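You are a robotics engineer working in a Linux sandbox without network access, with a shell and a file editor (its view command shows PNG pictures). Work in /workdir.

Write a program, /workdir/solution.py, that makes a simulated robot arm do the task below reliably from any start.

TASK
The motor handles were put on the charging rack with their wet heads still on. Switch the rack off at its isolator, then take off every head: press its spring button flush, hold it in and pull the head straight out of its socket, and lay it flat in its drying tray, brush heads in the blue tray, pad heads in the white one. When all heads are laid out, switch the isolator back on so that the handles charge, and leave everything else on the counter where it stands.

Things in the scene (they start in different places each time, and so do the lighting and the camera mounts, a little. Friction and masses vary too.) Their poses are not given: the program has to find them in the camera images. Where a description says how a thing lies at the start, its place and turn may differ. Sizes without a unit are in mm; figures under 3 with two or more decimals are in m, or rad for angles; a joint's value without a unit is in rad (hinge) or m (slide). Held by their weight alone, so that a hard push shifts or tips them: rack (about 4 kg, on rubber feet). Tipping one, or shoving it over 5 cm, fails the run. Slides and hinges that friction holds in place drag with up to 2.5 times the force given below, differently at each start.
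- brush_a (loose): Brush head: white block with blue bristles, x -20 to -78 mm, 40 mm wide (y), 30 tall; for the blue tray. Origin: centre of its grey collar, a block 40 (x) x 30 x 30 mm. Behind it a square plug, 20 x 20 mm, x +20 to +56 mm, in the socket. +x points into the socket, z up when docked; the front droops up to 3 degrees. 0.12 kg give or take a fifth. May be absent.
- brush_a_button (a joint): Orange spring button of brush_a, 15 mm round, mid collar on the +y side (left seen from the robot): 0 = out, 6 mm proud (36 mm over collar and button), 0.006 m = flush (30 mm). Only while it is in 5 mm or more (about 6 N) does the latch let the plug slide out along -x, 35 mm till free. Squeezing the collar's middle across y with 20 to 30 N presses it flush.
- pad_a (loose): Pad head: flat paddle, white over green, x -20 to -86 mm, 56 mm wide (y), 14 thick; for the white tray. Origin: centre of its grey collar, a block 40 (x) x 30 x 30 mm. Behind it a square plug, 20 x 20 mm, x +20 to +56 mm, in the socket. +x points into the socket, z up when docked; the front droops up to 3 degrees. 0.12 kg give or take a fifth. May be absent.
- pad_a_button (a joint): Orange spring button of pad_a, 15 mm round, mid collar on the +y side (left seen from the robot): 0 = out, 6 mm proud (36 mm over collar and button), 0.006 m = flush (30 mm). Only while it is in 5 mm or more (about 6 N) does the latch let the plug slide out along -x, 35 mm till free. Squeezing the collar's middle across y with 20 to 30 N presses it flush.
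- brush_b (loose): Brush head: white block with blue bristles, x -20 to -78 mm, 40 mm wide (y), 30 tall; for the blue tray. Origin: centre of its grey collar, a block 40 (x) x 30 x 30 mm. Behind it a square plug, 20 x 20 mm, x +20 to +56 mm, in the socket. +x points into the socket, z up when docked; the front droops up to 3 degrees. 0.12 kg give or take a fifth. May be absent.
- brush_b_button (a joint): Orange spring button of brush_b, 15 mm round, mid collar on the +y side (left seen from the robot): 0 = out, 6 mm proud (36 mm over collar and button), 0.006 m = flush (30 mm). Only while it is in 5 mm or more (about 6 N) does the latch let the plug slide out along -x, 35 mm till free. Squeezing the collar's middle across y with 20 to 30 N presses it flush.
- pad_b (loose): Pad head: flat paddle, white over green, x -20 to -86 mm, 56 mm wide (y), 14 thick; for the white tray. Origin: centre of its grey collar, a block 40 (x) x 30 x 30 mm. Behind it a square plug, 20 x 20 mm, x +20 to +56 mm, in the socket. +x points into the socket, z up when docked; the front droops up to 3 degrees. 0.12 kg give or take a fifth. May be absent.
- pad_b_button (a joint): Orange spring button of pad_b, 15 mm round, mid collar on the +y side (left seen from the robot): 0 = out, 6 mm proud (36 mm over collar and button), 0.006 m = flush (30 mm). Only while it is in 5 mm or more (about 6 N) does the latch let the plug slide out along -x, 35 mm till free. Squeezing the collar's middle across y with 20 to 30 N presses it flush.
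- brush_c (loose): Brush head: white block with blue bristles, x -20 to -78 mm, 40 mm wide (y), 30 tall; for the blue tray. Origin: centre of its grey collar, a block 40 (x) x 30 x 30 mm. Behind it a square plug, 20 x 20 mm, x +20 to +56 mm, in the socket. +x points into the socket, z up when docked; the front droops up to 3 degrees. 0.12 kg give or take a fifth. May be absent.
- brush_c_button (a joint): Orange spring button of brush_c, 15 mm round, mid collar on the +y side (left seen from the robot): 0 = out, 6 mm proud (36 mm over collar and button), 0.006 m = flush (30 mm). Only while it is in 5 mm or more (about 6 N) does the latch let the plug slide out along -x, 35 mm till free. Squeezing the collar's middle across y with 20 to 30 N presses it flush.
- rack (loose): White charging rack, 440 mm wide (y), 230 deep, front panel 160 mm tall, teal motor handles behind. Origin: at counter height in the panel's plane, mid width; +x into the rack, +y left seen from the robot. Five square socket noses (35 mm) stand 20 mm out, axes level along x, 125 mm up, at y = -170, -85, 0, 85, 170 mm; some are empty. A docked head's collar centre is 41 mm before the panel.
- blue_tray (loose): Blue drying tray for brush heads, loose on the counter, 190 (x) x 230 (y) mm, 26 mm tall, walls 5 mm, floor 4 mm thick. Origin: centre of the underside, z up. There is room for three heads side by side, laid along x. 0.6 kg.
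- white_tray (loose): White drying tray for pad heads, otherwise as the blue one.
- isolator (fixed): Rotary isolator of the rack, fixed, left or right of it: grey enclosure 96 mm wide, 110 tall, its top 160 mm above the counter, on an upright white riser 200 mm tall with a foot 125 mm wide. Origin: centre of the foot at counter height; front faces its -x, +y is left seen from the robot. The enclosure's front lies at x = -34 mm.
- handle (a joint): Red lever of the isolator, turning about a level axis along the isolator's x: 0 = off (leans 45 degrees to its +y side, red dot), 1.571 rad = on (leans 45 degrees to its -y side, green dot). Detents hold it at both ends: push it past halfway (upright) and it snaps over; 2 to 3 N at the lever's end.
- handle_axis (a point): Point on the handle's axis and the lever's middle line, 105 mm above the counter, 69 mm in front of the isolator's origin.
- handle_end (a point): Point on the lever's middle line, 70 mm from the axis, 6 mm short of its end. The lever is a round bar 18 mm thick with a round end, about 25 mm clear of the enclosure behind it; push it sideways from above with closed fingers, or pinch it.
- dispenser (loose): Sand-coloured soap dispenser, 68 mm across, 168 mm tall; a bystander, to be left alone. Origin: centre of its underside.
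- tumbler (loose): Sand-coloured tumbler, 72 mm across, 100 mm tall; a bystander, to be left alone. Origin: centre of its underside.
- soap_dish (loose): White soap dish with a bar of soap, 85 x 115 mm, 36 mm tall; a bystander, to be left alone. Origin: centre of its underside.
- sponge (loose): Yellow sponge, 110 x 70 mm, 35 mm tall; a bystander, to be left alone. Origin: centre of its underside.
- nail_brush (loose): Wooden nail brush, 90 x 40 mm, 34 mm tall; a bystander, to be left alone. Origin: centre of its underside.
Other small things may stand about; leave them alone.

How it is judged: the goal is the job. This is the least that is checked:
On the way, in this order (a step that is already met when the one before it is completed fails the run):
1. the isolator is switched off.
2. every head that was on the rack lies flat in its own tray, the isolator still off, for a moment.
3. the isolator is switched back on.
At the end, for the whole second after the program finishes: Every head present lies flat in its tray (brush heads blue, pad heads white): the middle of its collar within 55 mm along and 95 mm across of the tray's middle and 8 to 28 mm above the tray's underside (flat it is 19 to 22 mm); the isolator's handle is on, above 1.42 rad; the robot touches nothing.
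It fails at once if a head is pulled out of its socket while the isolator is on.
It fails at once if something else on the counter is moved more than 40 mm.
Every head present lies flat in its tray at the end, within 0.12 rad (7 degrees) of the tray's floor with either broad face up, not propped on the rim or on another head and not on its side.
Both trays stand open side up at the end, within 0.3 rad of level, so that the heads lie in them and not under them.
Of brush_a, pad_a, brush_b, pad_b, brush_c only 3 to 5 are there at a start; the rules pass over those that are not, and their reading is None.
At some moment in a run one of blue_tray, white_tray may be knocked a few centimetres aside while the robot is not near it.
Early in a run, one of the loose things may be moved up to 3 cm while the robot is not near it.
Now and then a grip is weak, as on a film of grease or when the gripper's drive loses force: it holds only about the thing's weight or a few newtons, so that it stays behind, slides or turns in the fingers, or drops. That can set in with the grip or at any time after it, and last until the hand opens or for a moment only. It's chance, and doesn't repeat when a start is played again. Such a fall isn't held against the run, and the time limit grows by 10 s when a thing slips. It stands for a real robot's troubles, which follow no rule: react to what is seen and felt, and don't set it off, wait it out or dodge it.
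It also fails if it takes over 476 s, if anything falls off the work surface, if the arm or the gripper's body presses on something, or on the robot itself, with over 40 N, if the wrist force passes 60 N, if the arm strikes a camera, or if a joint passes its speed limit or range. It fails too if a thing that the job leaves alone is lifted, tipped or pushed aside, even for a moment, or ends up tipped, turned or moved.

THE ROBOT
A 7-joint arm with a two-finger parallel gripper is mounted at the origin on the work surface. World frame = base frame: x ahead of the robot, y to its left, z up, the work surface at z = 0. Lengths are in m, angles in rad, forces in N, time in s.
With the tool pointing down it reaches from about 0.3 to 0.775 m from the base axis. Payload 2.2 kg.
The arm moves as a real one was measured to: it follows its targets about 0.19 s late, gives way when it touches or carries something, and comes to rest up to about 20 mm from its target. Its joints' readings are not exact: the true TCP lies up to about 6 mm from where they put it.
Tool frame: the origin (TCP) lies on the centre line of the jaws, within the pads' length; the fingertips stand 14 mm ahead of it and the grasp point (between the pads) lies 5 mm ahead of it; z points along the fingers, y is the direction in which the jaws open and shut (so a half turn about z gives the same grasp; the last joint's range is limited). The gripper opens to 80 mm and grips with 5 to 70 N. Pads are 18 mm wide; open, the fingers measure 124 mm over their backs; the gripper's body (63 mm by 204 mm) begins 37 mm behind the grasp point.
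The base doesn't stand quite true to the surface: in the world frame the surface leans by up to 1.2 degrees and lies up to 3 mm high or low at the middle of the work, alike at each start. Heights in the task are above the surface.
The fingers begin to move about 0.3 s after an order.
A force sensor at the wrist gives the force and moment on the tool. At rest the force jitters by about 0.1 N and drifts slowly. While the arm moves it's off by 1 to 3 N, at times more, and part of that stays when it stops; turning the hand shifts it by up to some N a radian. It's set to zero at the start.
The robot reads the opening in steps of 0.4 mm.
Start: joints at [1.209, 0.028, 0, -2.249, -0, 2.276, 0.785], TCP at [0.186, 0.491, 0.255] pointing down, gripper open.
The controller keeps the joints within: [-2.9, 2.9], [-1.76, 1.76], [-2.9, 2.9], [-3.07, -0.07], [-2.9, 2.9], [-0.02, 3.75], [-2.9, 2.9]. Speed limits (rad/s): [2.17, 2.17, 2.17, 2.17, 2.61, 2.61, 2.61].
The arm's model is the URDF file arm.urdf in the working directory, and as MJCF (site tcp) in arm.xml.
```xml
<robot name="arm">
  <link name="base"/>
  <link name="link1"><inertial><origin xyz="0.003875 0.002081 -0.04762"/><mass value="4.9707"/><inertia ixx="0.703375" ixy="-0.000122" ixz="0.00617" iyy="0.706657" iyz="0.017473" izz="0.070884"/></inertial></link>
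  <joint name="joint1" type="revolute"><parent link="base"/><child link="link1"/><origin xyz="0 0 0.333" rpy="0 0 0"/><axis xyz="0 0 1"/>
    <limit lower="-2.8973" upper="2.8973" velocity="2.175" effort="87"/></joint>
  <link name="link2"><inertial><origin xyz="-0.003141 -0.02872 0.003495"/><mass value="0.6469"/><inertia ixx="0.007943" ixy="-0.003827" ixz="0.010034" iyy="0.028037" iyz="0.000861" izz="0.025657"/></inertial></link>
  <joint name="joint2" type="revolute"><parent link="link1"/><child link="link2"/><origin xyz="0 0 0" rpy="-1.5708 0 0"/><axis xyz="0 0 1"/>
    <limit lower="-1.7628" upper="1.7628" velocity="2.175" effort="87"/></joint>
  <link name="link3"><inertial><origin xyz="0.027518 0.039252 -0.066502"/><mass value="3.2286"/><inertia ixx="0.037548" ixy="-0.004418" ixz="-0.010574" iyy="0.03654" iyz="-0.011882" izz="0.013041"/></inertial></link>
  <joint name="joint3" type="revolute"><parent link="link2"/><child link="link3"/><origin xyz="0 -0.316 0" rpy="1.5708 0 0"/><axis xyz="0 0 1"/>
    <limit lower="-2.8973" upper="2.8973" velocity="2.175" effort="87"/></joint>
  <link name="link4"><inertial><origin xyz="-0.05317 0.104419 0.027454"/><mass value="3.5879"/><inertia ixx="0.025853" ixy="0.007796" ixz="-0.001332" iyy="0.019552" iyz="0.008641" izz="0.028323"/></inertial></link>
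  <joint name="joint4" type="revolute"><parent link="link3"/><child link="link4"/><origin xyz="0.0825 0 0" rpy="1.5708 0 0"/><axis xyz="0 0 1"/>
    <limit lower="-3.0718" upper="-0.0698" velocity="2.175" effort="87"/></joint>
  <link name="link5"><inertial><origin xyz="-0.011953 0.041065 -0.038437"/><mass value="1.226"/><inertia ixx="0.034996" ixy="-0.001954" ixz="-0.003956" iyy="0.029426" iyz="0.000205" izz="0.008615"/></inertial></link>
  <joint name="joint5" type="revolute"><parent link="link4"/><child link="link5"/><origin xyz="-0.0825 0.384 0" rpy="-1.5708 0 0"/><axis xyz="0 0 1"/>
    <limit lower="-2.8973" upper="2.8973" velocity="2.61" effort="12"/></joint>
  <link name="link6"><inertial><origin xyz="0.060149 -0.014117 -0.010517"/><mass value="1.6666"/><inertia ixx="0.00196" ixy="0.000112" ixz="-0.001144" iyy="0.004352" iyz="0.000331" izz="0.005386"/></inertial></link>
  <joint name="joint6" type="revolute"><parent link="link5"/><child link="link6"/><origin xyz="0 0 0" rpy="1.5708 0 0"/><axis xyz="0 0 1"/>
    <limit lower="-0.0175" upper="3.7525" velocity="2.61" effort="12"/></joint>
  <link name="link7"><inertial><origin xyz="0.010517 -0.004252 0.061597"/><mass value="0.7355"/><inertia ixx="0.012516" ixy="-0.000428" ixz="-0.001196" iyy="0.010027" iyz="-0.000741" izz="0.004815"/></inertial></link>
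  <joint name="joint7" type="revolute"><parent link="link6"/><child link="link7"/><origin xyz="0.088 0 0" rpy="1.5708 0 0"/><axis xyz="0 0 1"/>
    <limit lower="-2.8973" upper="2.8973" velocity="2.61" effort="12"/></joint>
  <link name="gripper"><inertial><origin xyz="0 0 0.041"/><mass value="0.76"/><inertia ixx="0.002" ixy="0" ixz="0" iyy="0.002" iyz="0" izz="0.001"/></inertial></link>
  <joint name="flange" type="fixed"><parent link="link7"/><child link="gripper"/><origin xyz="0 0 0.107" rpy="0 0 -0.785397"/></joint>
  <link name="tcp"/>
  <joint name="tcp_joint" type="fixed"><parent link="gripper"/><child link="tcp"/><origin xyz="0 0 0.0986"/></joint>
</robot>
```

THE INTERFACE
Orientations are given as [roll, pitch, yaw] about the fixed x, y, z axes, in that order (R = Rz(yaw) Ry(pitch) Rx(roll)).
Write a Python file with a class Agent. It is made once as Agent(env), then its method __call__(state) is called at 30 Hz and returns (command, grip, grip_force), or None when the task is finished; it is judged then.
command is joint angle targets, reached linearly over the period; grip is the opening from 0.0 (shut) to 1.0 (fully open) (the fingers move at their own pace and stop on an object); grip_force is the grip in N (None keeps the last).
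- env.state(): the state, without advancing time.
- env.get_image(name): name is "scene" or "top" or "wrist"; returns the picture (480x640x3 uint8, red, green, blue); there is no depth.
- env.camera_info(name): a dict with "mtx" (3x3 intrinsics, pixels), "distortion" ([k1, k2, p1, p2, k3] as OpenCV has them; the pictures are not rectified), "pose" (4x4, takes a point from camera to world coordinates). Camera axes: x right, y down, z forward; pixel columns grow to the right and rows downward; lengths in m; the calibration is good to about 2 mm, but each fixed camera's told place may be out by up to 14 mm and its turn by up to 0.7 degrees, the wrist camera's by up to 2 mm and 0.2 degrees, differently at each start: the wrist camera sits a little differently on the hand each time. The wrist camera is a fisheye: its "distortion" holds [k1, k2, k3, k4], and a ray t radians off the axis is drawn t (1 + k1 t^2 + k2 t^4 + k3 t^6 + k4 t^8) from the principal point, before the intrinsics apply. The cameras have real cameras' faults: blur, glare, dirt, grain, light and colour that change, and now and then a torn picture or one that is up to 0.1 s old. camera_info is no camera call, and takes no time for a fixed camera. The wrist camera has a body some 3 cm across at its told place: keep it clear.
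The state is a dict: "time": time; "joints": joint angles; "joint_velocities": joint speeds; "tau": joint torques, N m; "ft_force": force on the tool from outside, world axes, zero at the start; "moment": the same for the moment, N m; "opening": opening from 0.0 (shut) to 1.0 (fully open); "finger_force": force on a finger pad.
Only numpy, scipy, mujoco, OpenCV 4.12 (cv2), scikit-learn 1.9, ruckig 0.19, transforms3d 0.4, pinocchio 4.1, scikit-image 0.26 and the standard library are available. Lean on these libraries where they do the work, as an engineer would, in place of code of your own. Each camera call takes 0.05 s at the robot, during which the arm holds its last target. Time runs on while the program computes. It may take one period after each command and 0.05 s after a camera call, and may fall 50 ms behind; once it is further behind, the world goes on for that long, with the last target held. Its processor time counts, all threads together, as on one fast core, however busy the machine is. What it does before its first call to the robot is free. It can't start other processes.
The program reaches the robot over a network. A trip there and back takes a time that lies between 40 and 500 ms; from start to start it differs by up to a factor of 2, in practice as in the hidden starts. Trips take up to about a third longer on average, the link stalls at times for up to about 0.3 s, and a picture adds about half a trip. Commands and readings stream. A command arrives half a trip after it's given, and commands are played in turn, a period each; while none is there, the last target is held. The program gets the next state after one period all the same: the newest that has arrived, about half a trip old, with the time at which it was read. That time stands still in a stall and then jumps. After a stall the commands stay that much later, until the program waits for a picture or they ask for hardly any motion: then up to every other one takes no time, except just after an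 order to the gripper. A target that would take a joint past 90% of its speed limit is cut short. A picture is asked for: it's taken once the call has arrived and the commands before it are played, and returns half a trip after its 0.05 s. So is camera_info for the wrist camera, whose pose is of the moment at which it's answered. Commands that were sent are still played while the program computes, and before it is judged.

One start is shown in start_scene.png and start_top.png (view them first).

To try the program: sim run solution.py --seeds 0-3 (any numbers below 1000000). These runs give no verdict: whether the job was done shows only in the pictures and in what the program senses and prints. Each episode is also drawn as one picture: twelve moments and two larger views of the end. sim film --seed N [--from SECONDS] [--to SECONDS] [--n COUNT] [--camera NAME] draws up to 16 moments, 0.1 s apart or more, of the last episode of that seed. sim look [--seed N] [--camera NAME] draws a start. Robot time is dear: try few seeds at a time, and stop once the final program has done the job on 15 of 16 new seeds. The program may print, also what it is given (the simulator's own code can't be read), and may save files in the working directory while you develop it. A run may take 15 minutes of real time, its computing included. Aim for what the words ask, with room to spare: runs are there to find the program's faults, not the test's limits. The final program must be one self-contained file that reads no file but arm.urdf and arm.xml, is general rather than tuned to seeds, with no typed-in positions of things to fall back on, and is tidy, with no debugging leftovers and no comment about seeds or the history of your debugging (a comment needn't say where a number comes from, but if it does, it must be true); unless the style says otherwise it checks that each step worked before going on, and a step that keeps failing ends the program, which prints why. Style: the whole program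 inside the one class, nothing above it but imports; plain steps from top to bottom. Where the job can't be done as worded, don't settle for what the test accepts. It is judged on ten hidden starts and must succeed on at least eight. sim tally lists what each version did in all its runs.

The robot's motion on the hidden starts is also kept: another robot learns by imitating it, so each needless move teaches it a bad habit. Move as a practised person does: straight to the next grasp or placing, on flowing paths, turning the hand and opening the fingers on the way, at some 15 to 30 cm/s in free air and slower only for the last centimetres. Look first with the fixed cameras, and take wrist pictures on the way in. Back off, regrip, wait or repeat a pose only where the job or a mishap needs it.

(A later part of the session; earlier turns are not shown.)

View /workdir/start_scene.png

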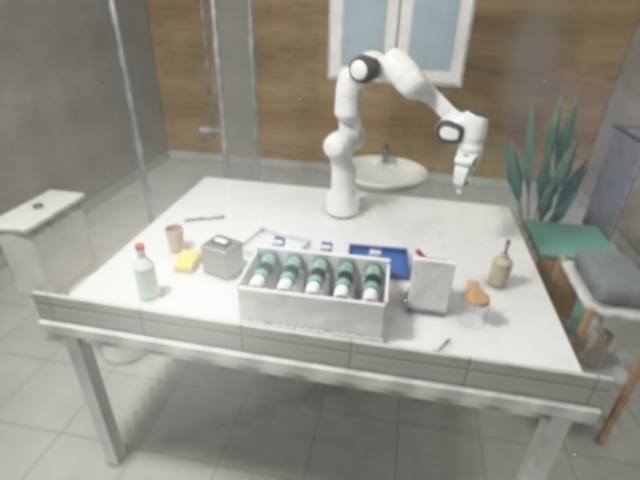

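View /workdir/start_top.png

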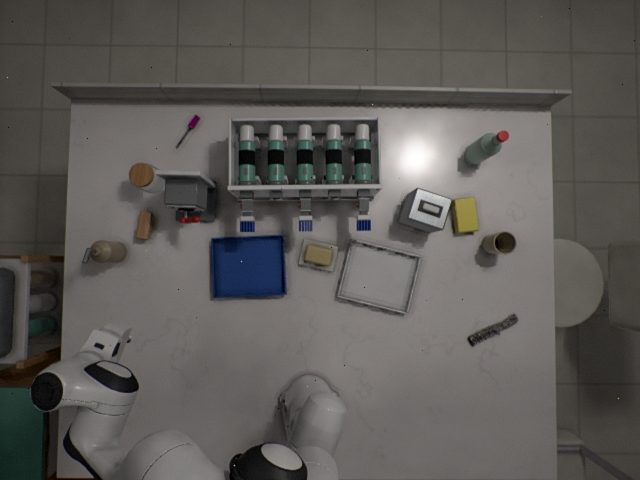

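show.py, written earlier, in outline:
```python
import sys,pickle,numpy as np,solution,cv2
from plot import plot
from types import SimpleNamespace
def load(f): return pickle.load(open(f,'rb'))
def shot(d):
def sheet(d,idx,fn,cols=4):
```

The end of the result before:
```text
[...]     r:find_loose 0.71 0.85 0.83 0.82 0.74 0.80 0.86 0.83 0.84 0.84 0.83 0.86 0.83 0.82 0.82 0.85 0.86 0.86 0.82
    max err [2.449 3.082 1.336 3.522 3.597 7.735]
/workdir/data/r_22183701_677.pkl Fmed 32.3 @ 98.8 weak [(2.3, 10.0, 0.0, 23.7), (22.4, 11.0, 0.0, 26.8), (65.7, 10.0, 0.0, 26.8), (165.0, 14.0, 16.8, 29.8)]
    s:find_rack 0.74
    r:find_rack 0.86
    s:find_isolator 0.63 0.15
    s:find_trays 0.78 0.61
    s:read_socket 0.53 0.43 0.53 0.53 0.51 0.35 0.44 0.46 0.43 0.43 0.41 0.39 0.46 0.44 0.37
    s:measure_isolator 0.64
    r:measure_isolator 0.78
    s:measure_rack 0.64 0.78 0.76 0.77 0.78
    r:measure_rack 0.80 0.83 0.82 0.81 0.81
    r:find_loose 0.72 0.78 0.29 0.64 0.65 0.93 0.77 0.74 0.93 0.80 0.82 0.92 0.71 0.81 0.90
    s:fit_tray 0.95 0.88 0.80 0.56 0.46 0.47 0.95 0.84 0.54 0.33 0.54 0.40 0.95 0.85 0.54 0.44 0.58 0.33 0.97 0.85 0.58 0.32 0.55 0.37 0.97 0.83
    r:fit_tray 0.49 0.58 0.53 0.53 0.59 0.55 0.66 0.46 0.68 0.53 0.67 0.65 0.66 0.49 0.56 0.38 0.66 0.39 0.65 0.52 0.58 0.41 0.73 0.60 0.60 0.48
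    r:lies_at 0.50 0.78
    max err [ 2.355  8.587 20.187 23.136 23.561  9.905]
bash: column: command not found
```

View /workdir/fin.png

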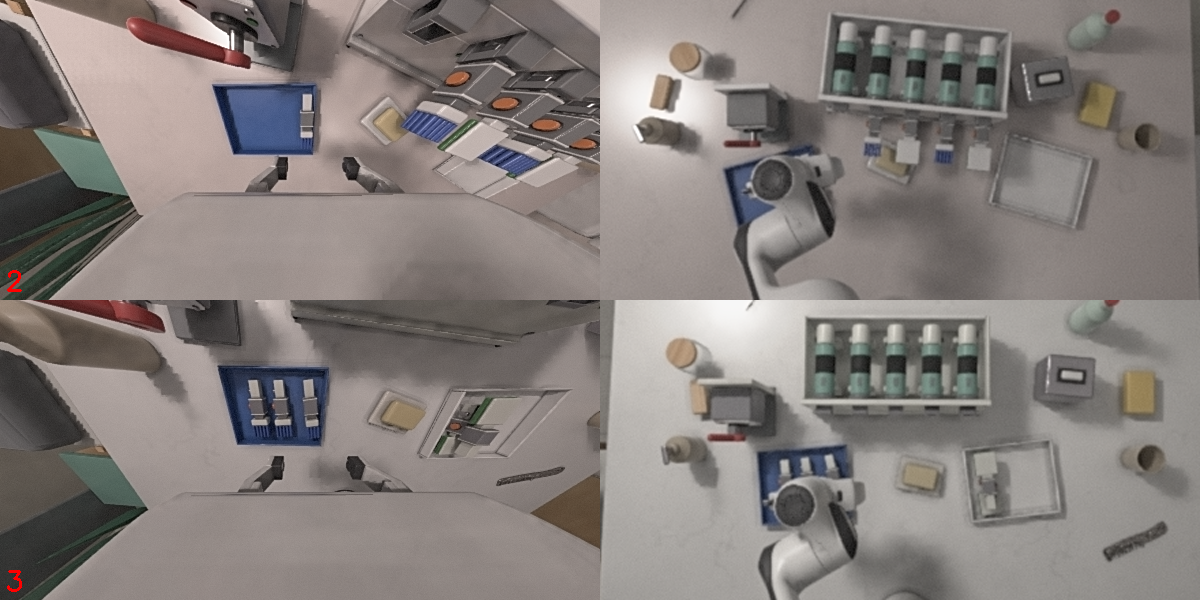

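```bash
cd /workdir; cat > evs.py <<'E'
import pickle,sys
for e in pickle.load(open(sys.argv[1],'rb'))['ev']:
    if 'read_s' in e or 'search find_loose' in e or 'refine fit ' in e or 'search fit_tray' in e or 'search measure' in e: continue
    print(e)
E
python evs.py data/r_22183704_676.pkl | head -50; python evs.py data/r_22183701_677.pkl;  python -c "
from show import *
sheet(load('data/r_22183704_676.pkl'),range(3,11),'ma.png'); d=load('data/r_22183701_677.pkl'); sheet(d,range(3,min(31,len(d['shots']))),'m2.png')"
```

View /workdir/ma.png

View /workdir/m2.png

```text
shot 0 t=0.8 by job err=[-0.002  0.001 -0.001  0.002 -0.001  0.001] v=0.002 gap=80.0
   search find_rack [558. -32.   0.] [ 0.   0.  -5.7] q=0.78 0.20s
   refine find_rack [557.9 -32.2   0. ] [ 0.  -0.  -4.7] q=0.83 0.01s
   search find_isolator [543.5 348.    0. ] [0.  0.  2.9] q=0.67 0.10s
   search find_isolator [ 878.4 -530.5    0. ] [0. 0. 0.] q=0.19 0.11s
   search find_trays [362.5 272.3   0. ] [ 0.   0.  14.3] q=1.00 0.15s
   search find_trays [ 406.5 -411.7    0. ] [  0.    0.  -11.5] q=0.44 0.14s
shot 1 t=3.8 by measure_isolator err=[ 0.917  0.867 -0.683 -0.715  3.469  0.395] v=0.003 gap=0.4
   refine measure_isolator [525.8 345.   -7.9] [-0.  -0.   3.5] q=0.38 0.01s
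shot 2 t=7.1 by switch err=[-0.794  1.038 -0.144  2.179  0.758  3.732] v=0.002 gap=0.4
shot 3 t=9.4 by measure_rack err=[-0.132 -0.188 -0.266  0.535  0.485 -0.354] v=0.002 gap=62.0
   refine measure_rack [544.8 -35.4   0.1] [ 0.  -0.  -5.1] q=0.72 0.01s
shot 4 t=14.7 by measure_tray err=[0.252 1.285 1.331 0.942 3.597 0.815] v=0.003 gap=34.1
   refine fit_tray [348.5 287.7   0.1] [ 0.   0.  10.6] q=0.44 0.01s
shot 5 t=16.4 by lay_in_tray err=[-0.098 -0.22   0.51   0.216  1.275 -0.581] v=0.001 gap=46.7
shot 6 t=18.4 by find_loose err=[-1.656  0.258  1.143  0.368  3.272 -1.627] v=0.001 gap=53.9
   refine fit_tray [344.5 274.9   0.1] [ 0.   0.  11.2] q=0.43 0.01s
   refine find_loose [325.1 300.9  18.6] [ 0.3  1.2 19.7] q=0.71 0.01s
shot 7 t=25.4 by find_loose err=[-1.424 -0.634 -1.336 -3.522 -1.743 -1.356] v=0.001 gap=53.9
   refine fit_tray [341.  285.8   0.1] [ 0.   0.  11.3] q=0.49 0.01s
   refine find_loose [328.1 294.3  19.4] [178.9   1.   20. ] q=0.85 0.01s
shot 8 t=31.9 by measure_tray err=[-0.432 -1.774 -0.808 -0.375 -2.883 -2.436] v=0.002 gap=29.8
   refine fit_tray [352.7 276.7   0.1] [-0.   0.  12.1] q=0.52 0.01s
shot 9 t=34.8 by lay_in_tray err=[-1.553  2.567 -0.67   1.569 -0.961  5.587] v=0.001 gap=47.1
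shot 10 t=36.9 by find_loose err=[-1.737 -1.256 -0.156 -1.45   0.092 -3.33 ] v=0.002 gap=53.9
   refine fit_tray [346.7 274.4   0.1] [-0.   0.  12.4] q=0.49 0.01s
   refine find_loose [374.7 208.5  18.4] [-91.9   0.   12.7] q=0.83 0.01s
shot 11 t=43.5 by measure_tray err=[-1.054  3.082  0.491 -2.001  0.091  7.735] v=0.002 gap=0.4
   refine fit_tray [353.1 275.4   0.1] [-0.   0.  12.2] q=0.57 0.01s
shot 12 t=45.1 by find_loose err=[-2.091  1.379 -1.058 -3.283  2.192  1.349] v=0.001 gap=53.9
   refine fit_tray [346.  274.2   0.1] [-0.   0.  12.6] q=0.50 0.01s
   refine find_loose [372.8 247.3  20. ] [-89.   -0.7 -15.4] q=0.82 0.01s
shot 13 t=52.2 by measure_tray err=[-0.797 -0.606 -0.765  0.437 -1.104  5.035] v=0.002 gap=29.5
   refine fit_tray [353.3 275.6   0.1] [-0.  -0.  12.1] q=0.52 0.01s
shot 14 t=56.5 by find_loose err=[-2.449 -0.472  0.748  0.097  2.836  3.667] v=0.001 gap=53.9
   refine fit_tray [346.7 274.4   0.1] [-0.  -0.  12.3] q=0.45 0.01s
   refine find_loose [382.7 201.1  21.5] [-91.9  -0.2  17.4] q=0.74 0.01s
shot 15 t=66.6 by find_loose err=[-1.636 -0.866  0.056 -2.595  0.8   -3.591] v=0.001 gap=53.9
   refine fit_tray [346.1 273.3   0.1] [-0.  -0.  11.4] q=0.34 0.01s
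   refine find_loose [384.3 197.9  21.5] [-91.7  -0.4  13.1] q=0.80 0.01s
shot 16 t=76.9 by find_loose err=[-1.808 -0.6   -0.124 -1.581  0.129 -1.064] v=0.001 gap=53.9
   refine fit_tray [345.  278.5   0.1] [-0.  -0.  11.9] q=0.35 0.01s
   refine find_loose [384.3 199.2  20.4] [-91.1  -0.4  13.2] q=0.86 0.01s
shot 17 t=86.9 by find_loose err=[-1.823 -0.564 -0.156 -1.495 -0.034 -1.651] v=0.001 gap=53.9
   refine fit_tray [345.4 275.1   0.1] [-0.  -0.  12.3] q=0.38 0.01s
   refine find_loose [384.8 200.7  20.9] [-91.   -0.4  13.4] q=0.83 0.01s
shot 18 t=97.0 by find_loose err=[-1.702 -0.541 -0.226 -1.56  -0.213 -1.266] v=0.001 gap=53.9
   refine fit_tray [344.9 281.    0.1] [-0.  -0.  12.2] q=0.37 0.01s
   refine find_loose [385.1 202.1  20.8] [-91.   -0.5  13.7] q=0.84 0.01s
shot 19 t=107.1 by find_loose err=[-1.792 -0.557 -0.052 -1.47  -0.07  -1.324] v=0.002 gap=53.9
shot 0 t=0.7 by job err=[ 0.001  0.001  0.001 -0.001  0.003 -0.001] v=0.002 gap=80.0
   search find_rack [538.  26.   0.] [0. 0. 0.] q=0.74 0.18s
   refine find_rack [539.9  24.9   0. ] [-0. -0.  1.] q=0.86 0.01s
   search find_isolator [527.2 404.2   0. ] [0. 0. 0.] q=0.63 0.10s
   search find_isolator [ 869.6 -440.6    0. ] [0.  0.  2.9] q=0.15 0.11s
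   search find_trays [323.9 241.6   0. ] [0.  0.  5.7] q=0.78 0.14s
   search find_trays [ 363.9 -330.4    0. ] [0.  0.  8.6] q=0.61 0.15s
shot 1 t=3.4 by measure_isolator err=[ 1.023  1.096 -0.653  0.108  3.399 -0.464] v=0.002 gap=0.4
   refine measure_isolator [528.6 414.9  -7. ] [ 0.1 -0.   1.8] q=0.78 0.01s
shot 2 t=6.7 by switch err=[-0.733  1.132 -0.05   2.599  0.493  4.771] v=0.002 gap=0.4
shot 3 t=9.1 by measure_rack err=[-0.105 -0.528 -0.536  0.953  0.73   0.241] v=0.003 gap=62.0
   refine measure_rack [540.3  32.1  -0.3] [-0.2 -0.1  0.5] q=0.80 0.02s
shot 4 t=15.7 by find_loose err=[-0.824  1.679 -0.192 -2.286  0.922  0.08 ] v=0.002 gap=53.9
   refine find_loose [ 348.4 -129.7   18.5] [-0.6 -2.2 20.3] q=0.72 0.01s
shot 5 t=24.3 by find_loose err=[-0.249  0.679 -1.097  4.129  0.633 -4.947] v=0.003 gap=53.9
   refine find_loose [ 357.2 -172.3   19.8] [87.8  0.5 17.6] q=0.78 0.01s
shot 6 t=27.6 by measure_rack err=[ 0.885 -0.062 -0.871  3.519 -0.808  0.488] v=0.003 gap=62.0
   refine measure_rack [541.6  29.8  -0.1] [-0.4 -0.1  0.5] q=0.83 0.01s
shot 7 t=33.7 by measure_tray err=[ 0.613 -0.207 -0.704  0.03  -2.301 -2.54 ] v=0.001 gap=29.8
   refine fit_tray [347.4 270.9  -1.8] [ 0.  -0.   5.3] q=0.49 0.01s
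shot 8 t=36.4 by lay_in_tray err=[-0.212 -1.521  0.193 -2.675 -1.187 -0.766] v=0.002 gap=47.1
   refine lies_at [353.  312.3  22.6] [ 0.1 -0.6  2.8] q=0.50 0.01s
shot 9 t=39.0 by measure_rack err=[-0.016 -1.601 -1.001 -2.404  0.101  1.104] v=0.002 gap=62.0
   refine measure_rack [540.7  31.8   0.2] [-0.2 -0.1  0.5] q=0.82 0.02s
shot 10 t=45.0 by find_loose err=[-0.867 -0.615 -0.379 -1.791  0.771 -0.222] v=0.002 gap=53.9
   refine find_loose [443.6  34.7  43.8] [-89.2   0.1 -20.6] q=0.29 0.01s
shot 11 t=48.1 by measure_rack err=[ 0.675 -0.051 -0.675  0.419 -2.183 -1.045] v=0.002 gap=62.0
   refine measure_rack [541.   31.    0.5] [-0.3 -0.1  0.5] q=0.81 0.03s
shot 12 t=53.4 by measure_tray err=[ 0.297  0.021 -0.802 -1.351 -0.791 -0.699] v=0.002 gap=29.8
   refine fit_tray [348.5 270.9  -0.9] [ 0.  -0.   5.4] q=0.58 0.01s
shot 13 t=56.0 by lay_in_tray err=[ 0.425 -1.428 -0.042 -2.6   -1.537 -2.497] v=0.003 gap=47.1
   refine lies_at [358.  254.1  13.6] [-0.1 -0.2  4.6] q=0.78 0.01s
shot 14 t=59.1 by measure_rack err=[ 0.205  0.258 -0.855 -1.6   -0.335  2.535] v=0.001 gap=62.0
   refine measure_rack [541.3  30.6   0.4] [-0.4 -0.1  0.4] q=0.81 0.02s
shot 15 t=64.5 by measure_tray err=[ 0.076  0.15  -0.534 -1.302 -0.095 -0.809] v=0.003 gap=29.8
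   refine fit_tray [349.3 264.   -1.4] [-0.  -0.   5.6] q=0.53 0.01s
shot 16 t=67.3 by lay_in_tray err=[-0.733 -1.12   0.5   -0.707 -0.074 -2.279] v=0.001 gap=46.7
shot 17 t=70.3 by find_loose err=[ 0.916  0.059 -1.241 -1.056 -4.165  2.315] v=0.001 gap=53.9
   refine fit_tray [ 358.5 -267.2    2.9] [0.  0.  4.5] q=0.53 0.01s
   refine find_loose [ 343.2 -117.2   22.5] [ 1.  -1.4 -7.4] q=0.64 0.01s
shot 18 t=77.2 by measure_tray err=[ 0.204 -0.613 -1.595  2.531 -2.159  2.309] v=0.002 gap=29.8
   refine fit_tray [ 363.1 -267.5    2.9] [ 0.  -0.   9.2] q=0.59 0.01s
shot 19 t=80.3 by lay_in_tray err=[ 1.979  0.673  8.086 -2.347  5.45   3.791] v=0.002 gap=47.1
shot 20 t=83.0 by find_loose err=[-0.666 -0.485 -2.806  0.54  -5.596 -2.616] v=0.001 gap=53.9
shot 21 t=85.8 by find_loose err=[-0.826 -0.543 -0.382 -1.898 -0.449 -0.72 ] v=0.003 gap=53.9
   refine find_loose [425.8  80.1  21.8] [ -1.2   0.4 -24. ] q=0.65 0.00s
shot 22 t=96.6 by measure_tray err=[ 0.344 -0.441 -0.677 -1.549  1.572  3.647] v=0.002 gap=29.8
   refine fit_tray [ 362.4 -277.     2.9] [0.  0.  7.9] q=0.55 0.01s
shot 23 t=99.5 by lay_in_tray err=[  2.111  -3.192  17.345 -18.009  18.771   8.673] v=0.001 gap=47.1
shot 24 t=102.9 by find_loose err=[-0.897  1.028 -2.531 -1.485 -8.891 -1.535] v=0.002 gap=53.9
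   refine fit_tray [340.8 263.7  -1.3] [-0.  -0.   5.4] q=0.66 0.01s
   refine find_loose [359.  199.9  20.3] [-90.6  -0.2   2.5] q=0.93 0.00s
shot 25 t=109.2 by measure_tray err=[-2.355 -0.156 -1.009 -5.054 -5.081  2.806] v=0.001 gap=29.5
   refine fit_tray [349.2 259.5  -1.3] [-0.  -0.   5.4] q=0.46 0.01s
shot 26 t=114.6 by find_loose err=[-0.404 -0.556 -1.294 -1.178 -4.305  3.419] v=0.005 gap=53.9
   refine fit_tray [ 360.5 -266.5    2.9] [ 0.  -0.   7.5] q=0.68 0.01s
   refine find_loose [ 351.5 -216.5   43.2] [   0.9   -1.4 -172.3] q=0.77 0.01s
shot 27 t=120.8 by measure_tray err=[-1.602  1.111 -0.112  1.965 -1.165 -1.344] v=0.002 gap=29.8
   refine fit_tray [ 361.  -266.1    2.9] [ 0.  -0.   7.6] q=0.53 0.01s
shot 28 t=123.5 by lay_in_tray err=[  1.308  -7.61   17.949 -22.433  23.561  -9.905] v=0.002 gap=47.1
shot 29 t=125.5 by find_loose err=[ -1.313   2.933  -3.039  10.555 -11.212   3.373] v=0.002 gap=53.9
   refine fit_tray [ 356.5 -267.2    2.9] [ 0.  -0.   7.2] q=0.67 0.01s
   refine find_loose [ 348.8 -206.2   44.4] [  -0.6   -1.5 -177.9] q=0.74 0.00s
shot 30 t=131.7 by measure_tray err=[-1.242  0.686 -1.421  2.999 -2.733  1.257] v=0.002 gap=30.2
   refine fit_tray [ 365.6 -265.6    2.9] [-0.  -0.   7.6] q=0.65 0.01s
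shot 31 t=134.5 by lay_in_tray err=[-0.437 -0.406  4.19  -5.666  5.461  0.039] v=0.001 gap=47.1
shot 32 t=137.8 by find_loose err=[ 0.214 -0.11  -2.142 -0.969 -7.544 -1.651] v=0.002 gap=53.9
   refine fit_tray [340.2 263.5  -1.3] [-0.  -0.   5.8] q=0.66 0.01s
   refine find_loose [362.4 190.   19.8] [-91.4  -0.6  12.2] q=0.93 0.01s
shot 33 t=144.3 by measure_tray err=[-2.343  2.093 -1.199 -4.422 -3.108  6.42 ] v=0.003 gap=29.8
   refine fit_tray [348.7 264.4  -1.3] [-0.  -0.   5.8] q=0.49 0.01s
shot 34 t=149.9 by find_loose err=[ 0.724  0.155 -0.871 -0.756 -2.892  4.204] v=0.001 gap=53.9
   refine fit_tray [ 362.  -274.9    2.9] [-0.  -0.   3.2] q=0.56 0.01s
   refine find_loose [ 353.9 -202.6   45.8] [  -0.3    2.  -171.4] q=0.80 0.01s
shot 35 t=156.1 by measure_tray err=[-1.517  0.239 -0.129  2.459 -0.198 -1.741] v=0.002 gap=30.2
   refine fit_tray [ 353.7 -279.1    2.9] [-0.  -0.   7.8] q=0.38 0.01s
shot 36 t=158.8 by lay_in_tray err=[  1.634  -8.587  20.187 -23.136  22.15   -5.908] v=0.002 gap=47.1
shot 37 t=160.8 by find_loose err=[ -1.36    4.37   -2.464   9.228 -10.656   1.477] v=0.002 gap=53.9
   refine fit_tray [ 357.9 -268.     2.9] [ 0.  -0.   6.5] q=0.66 0.01s
   refine find_loose [ 338.7 -218.5   43.4] [   0.8   -1.1 -173.7] q=0.82 0.01s
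shot 38 t=167.0 by measure_tray err=[-0.945  1.423 -0.98   3.219 -2.53   0.041] v=0.001 gap=29.8
   refine fit_tray [ 348.5 -266.5    2.9] [ 0.  -0.   9.6] q=0.39 0.01s
shot 39 t=169.6 by lay_in_tray err=[ -0.166  -3.347  12.115 -15.367  12.008   0.831] v=0.002 gap=47.1
shot 40 t=172.9 by find_loose err=[ -0.871  -0.826  -3.444  -2.964 -10.176  -1.73 ] v=0.002 gap=53.9
   refine fit_tray [340.1 263.7  -1.3] [-0.  -0.   5.9] q=0.65 0.01s
   refine find_loose [359.4 189.9  21.1] [-91.9  -0.1   8. ] q=0.92 0.00s
shot 41 t=179.3 by measure_tray err=[-2.211  1.817 -1.4   -3.746 -2.017  7.115] v=0.002 gap=30.2
   refine fit_tray [348.8 264.4  -1.3] [-0. -0.  6.] q=0.52 0.01s
shot 42 t=184.7 by find_loose err=[ 0.335  0.313 -1.691 -0.534 -5.596  3.448] v=0.003 gap=53.9
   refine fit_tray [ 356.1 -272.5    2.9] [ 0. -0.  6.] q=0.58 0.01s
   refine find_loose [ 319.6 -208.    46.1] [  -0.1    1.8 -169. ] q=0.71 0.01s
shot 43 t=190.9 by measure_tray err=[-0.619  0.986  0.376  1.788  1.824 -1.349] v=0.002 gap=29.8
   refine fit_tray [ 363.4 -264.5    2.9] [ 0. -0.  6.] q=0.41 0.01s
shot 44 t=193.4 by lay_in_tray err=[-0.584 -0.527  5.393 -5.223  6.628 -1.342] v=0.002 gap=47.1
shot 45 t=195.5 by find_loose err=[-1.465  0.758 -0.997  4.209 -3.19  -2.756] v=0.002 gap=53.9
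   refine fit_tray [ 362.4 -266.8    2.9] [0.  0.  6.7] q=0.73 0.01s
   refine find_loose [ 354.8 -202.3   42.9] [  -0.    -0.4 -173.5] q=0.81 0.01s
shot 46 t=201.8 by measure_tray err=[-1.594  0.364 -0.744  2.232 -2.319 -1.691] v=0.002 gap=29.8
   refine fit_tray [ 365.7 -266.1    2.9] [ 0.  -0.   7.7] q=0.60 0.01s
shot 47 t=204.4 by lay_in_tray err=[-0.318 -0.622  4.651 -5.786  5.617  0.138] v=0.001 gap=47.1
shot 48 t=207.8 by find_loose err=[-0.599  1.337 -2.001 -0.594 -7.534 -1.616] v=0.005 gap=53.9
   refine fit_tray [340.1 258.7  -1.3] [-0.  -0.   5.8] q=0.60 0.01s
   refine find_loose [366.1 192.8  18.2] [-91.7  -0.6  17.6] q=0.90 0.01s
shot 49 t=214.2 by measure_tray err=[-1.639  1.67  -1.392 -3.203 -1.05   3.569] v=0.001 gap=30.6
   refine fit_tray [347.8 263.6  -1.3] [-0.  -0.   6.5] q=0.48 0.01s
```

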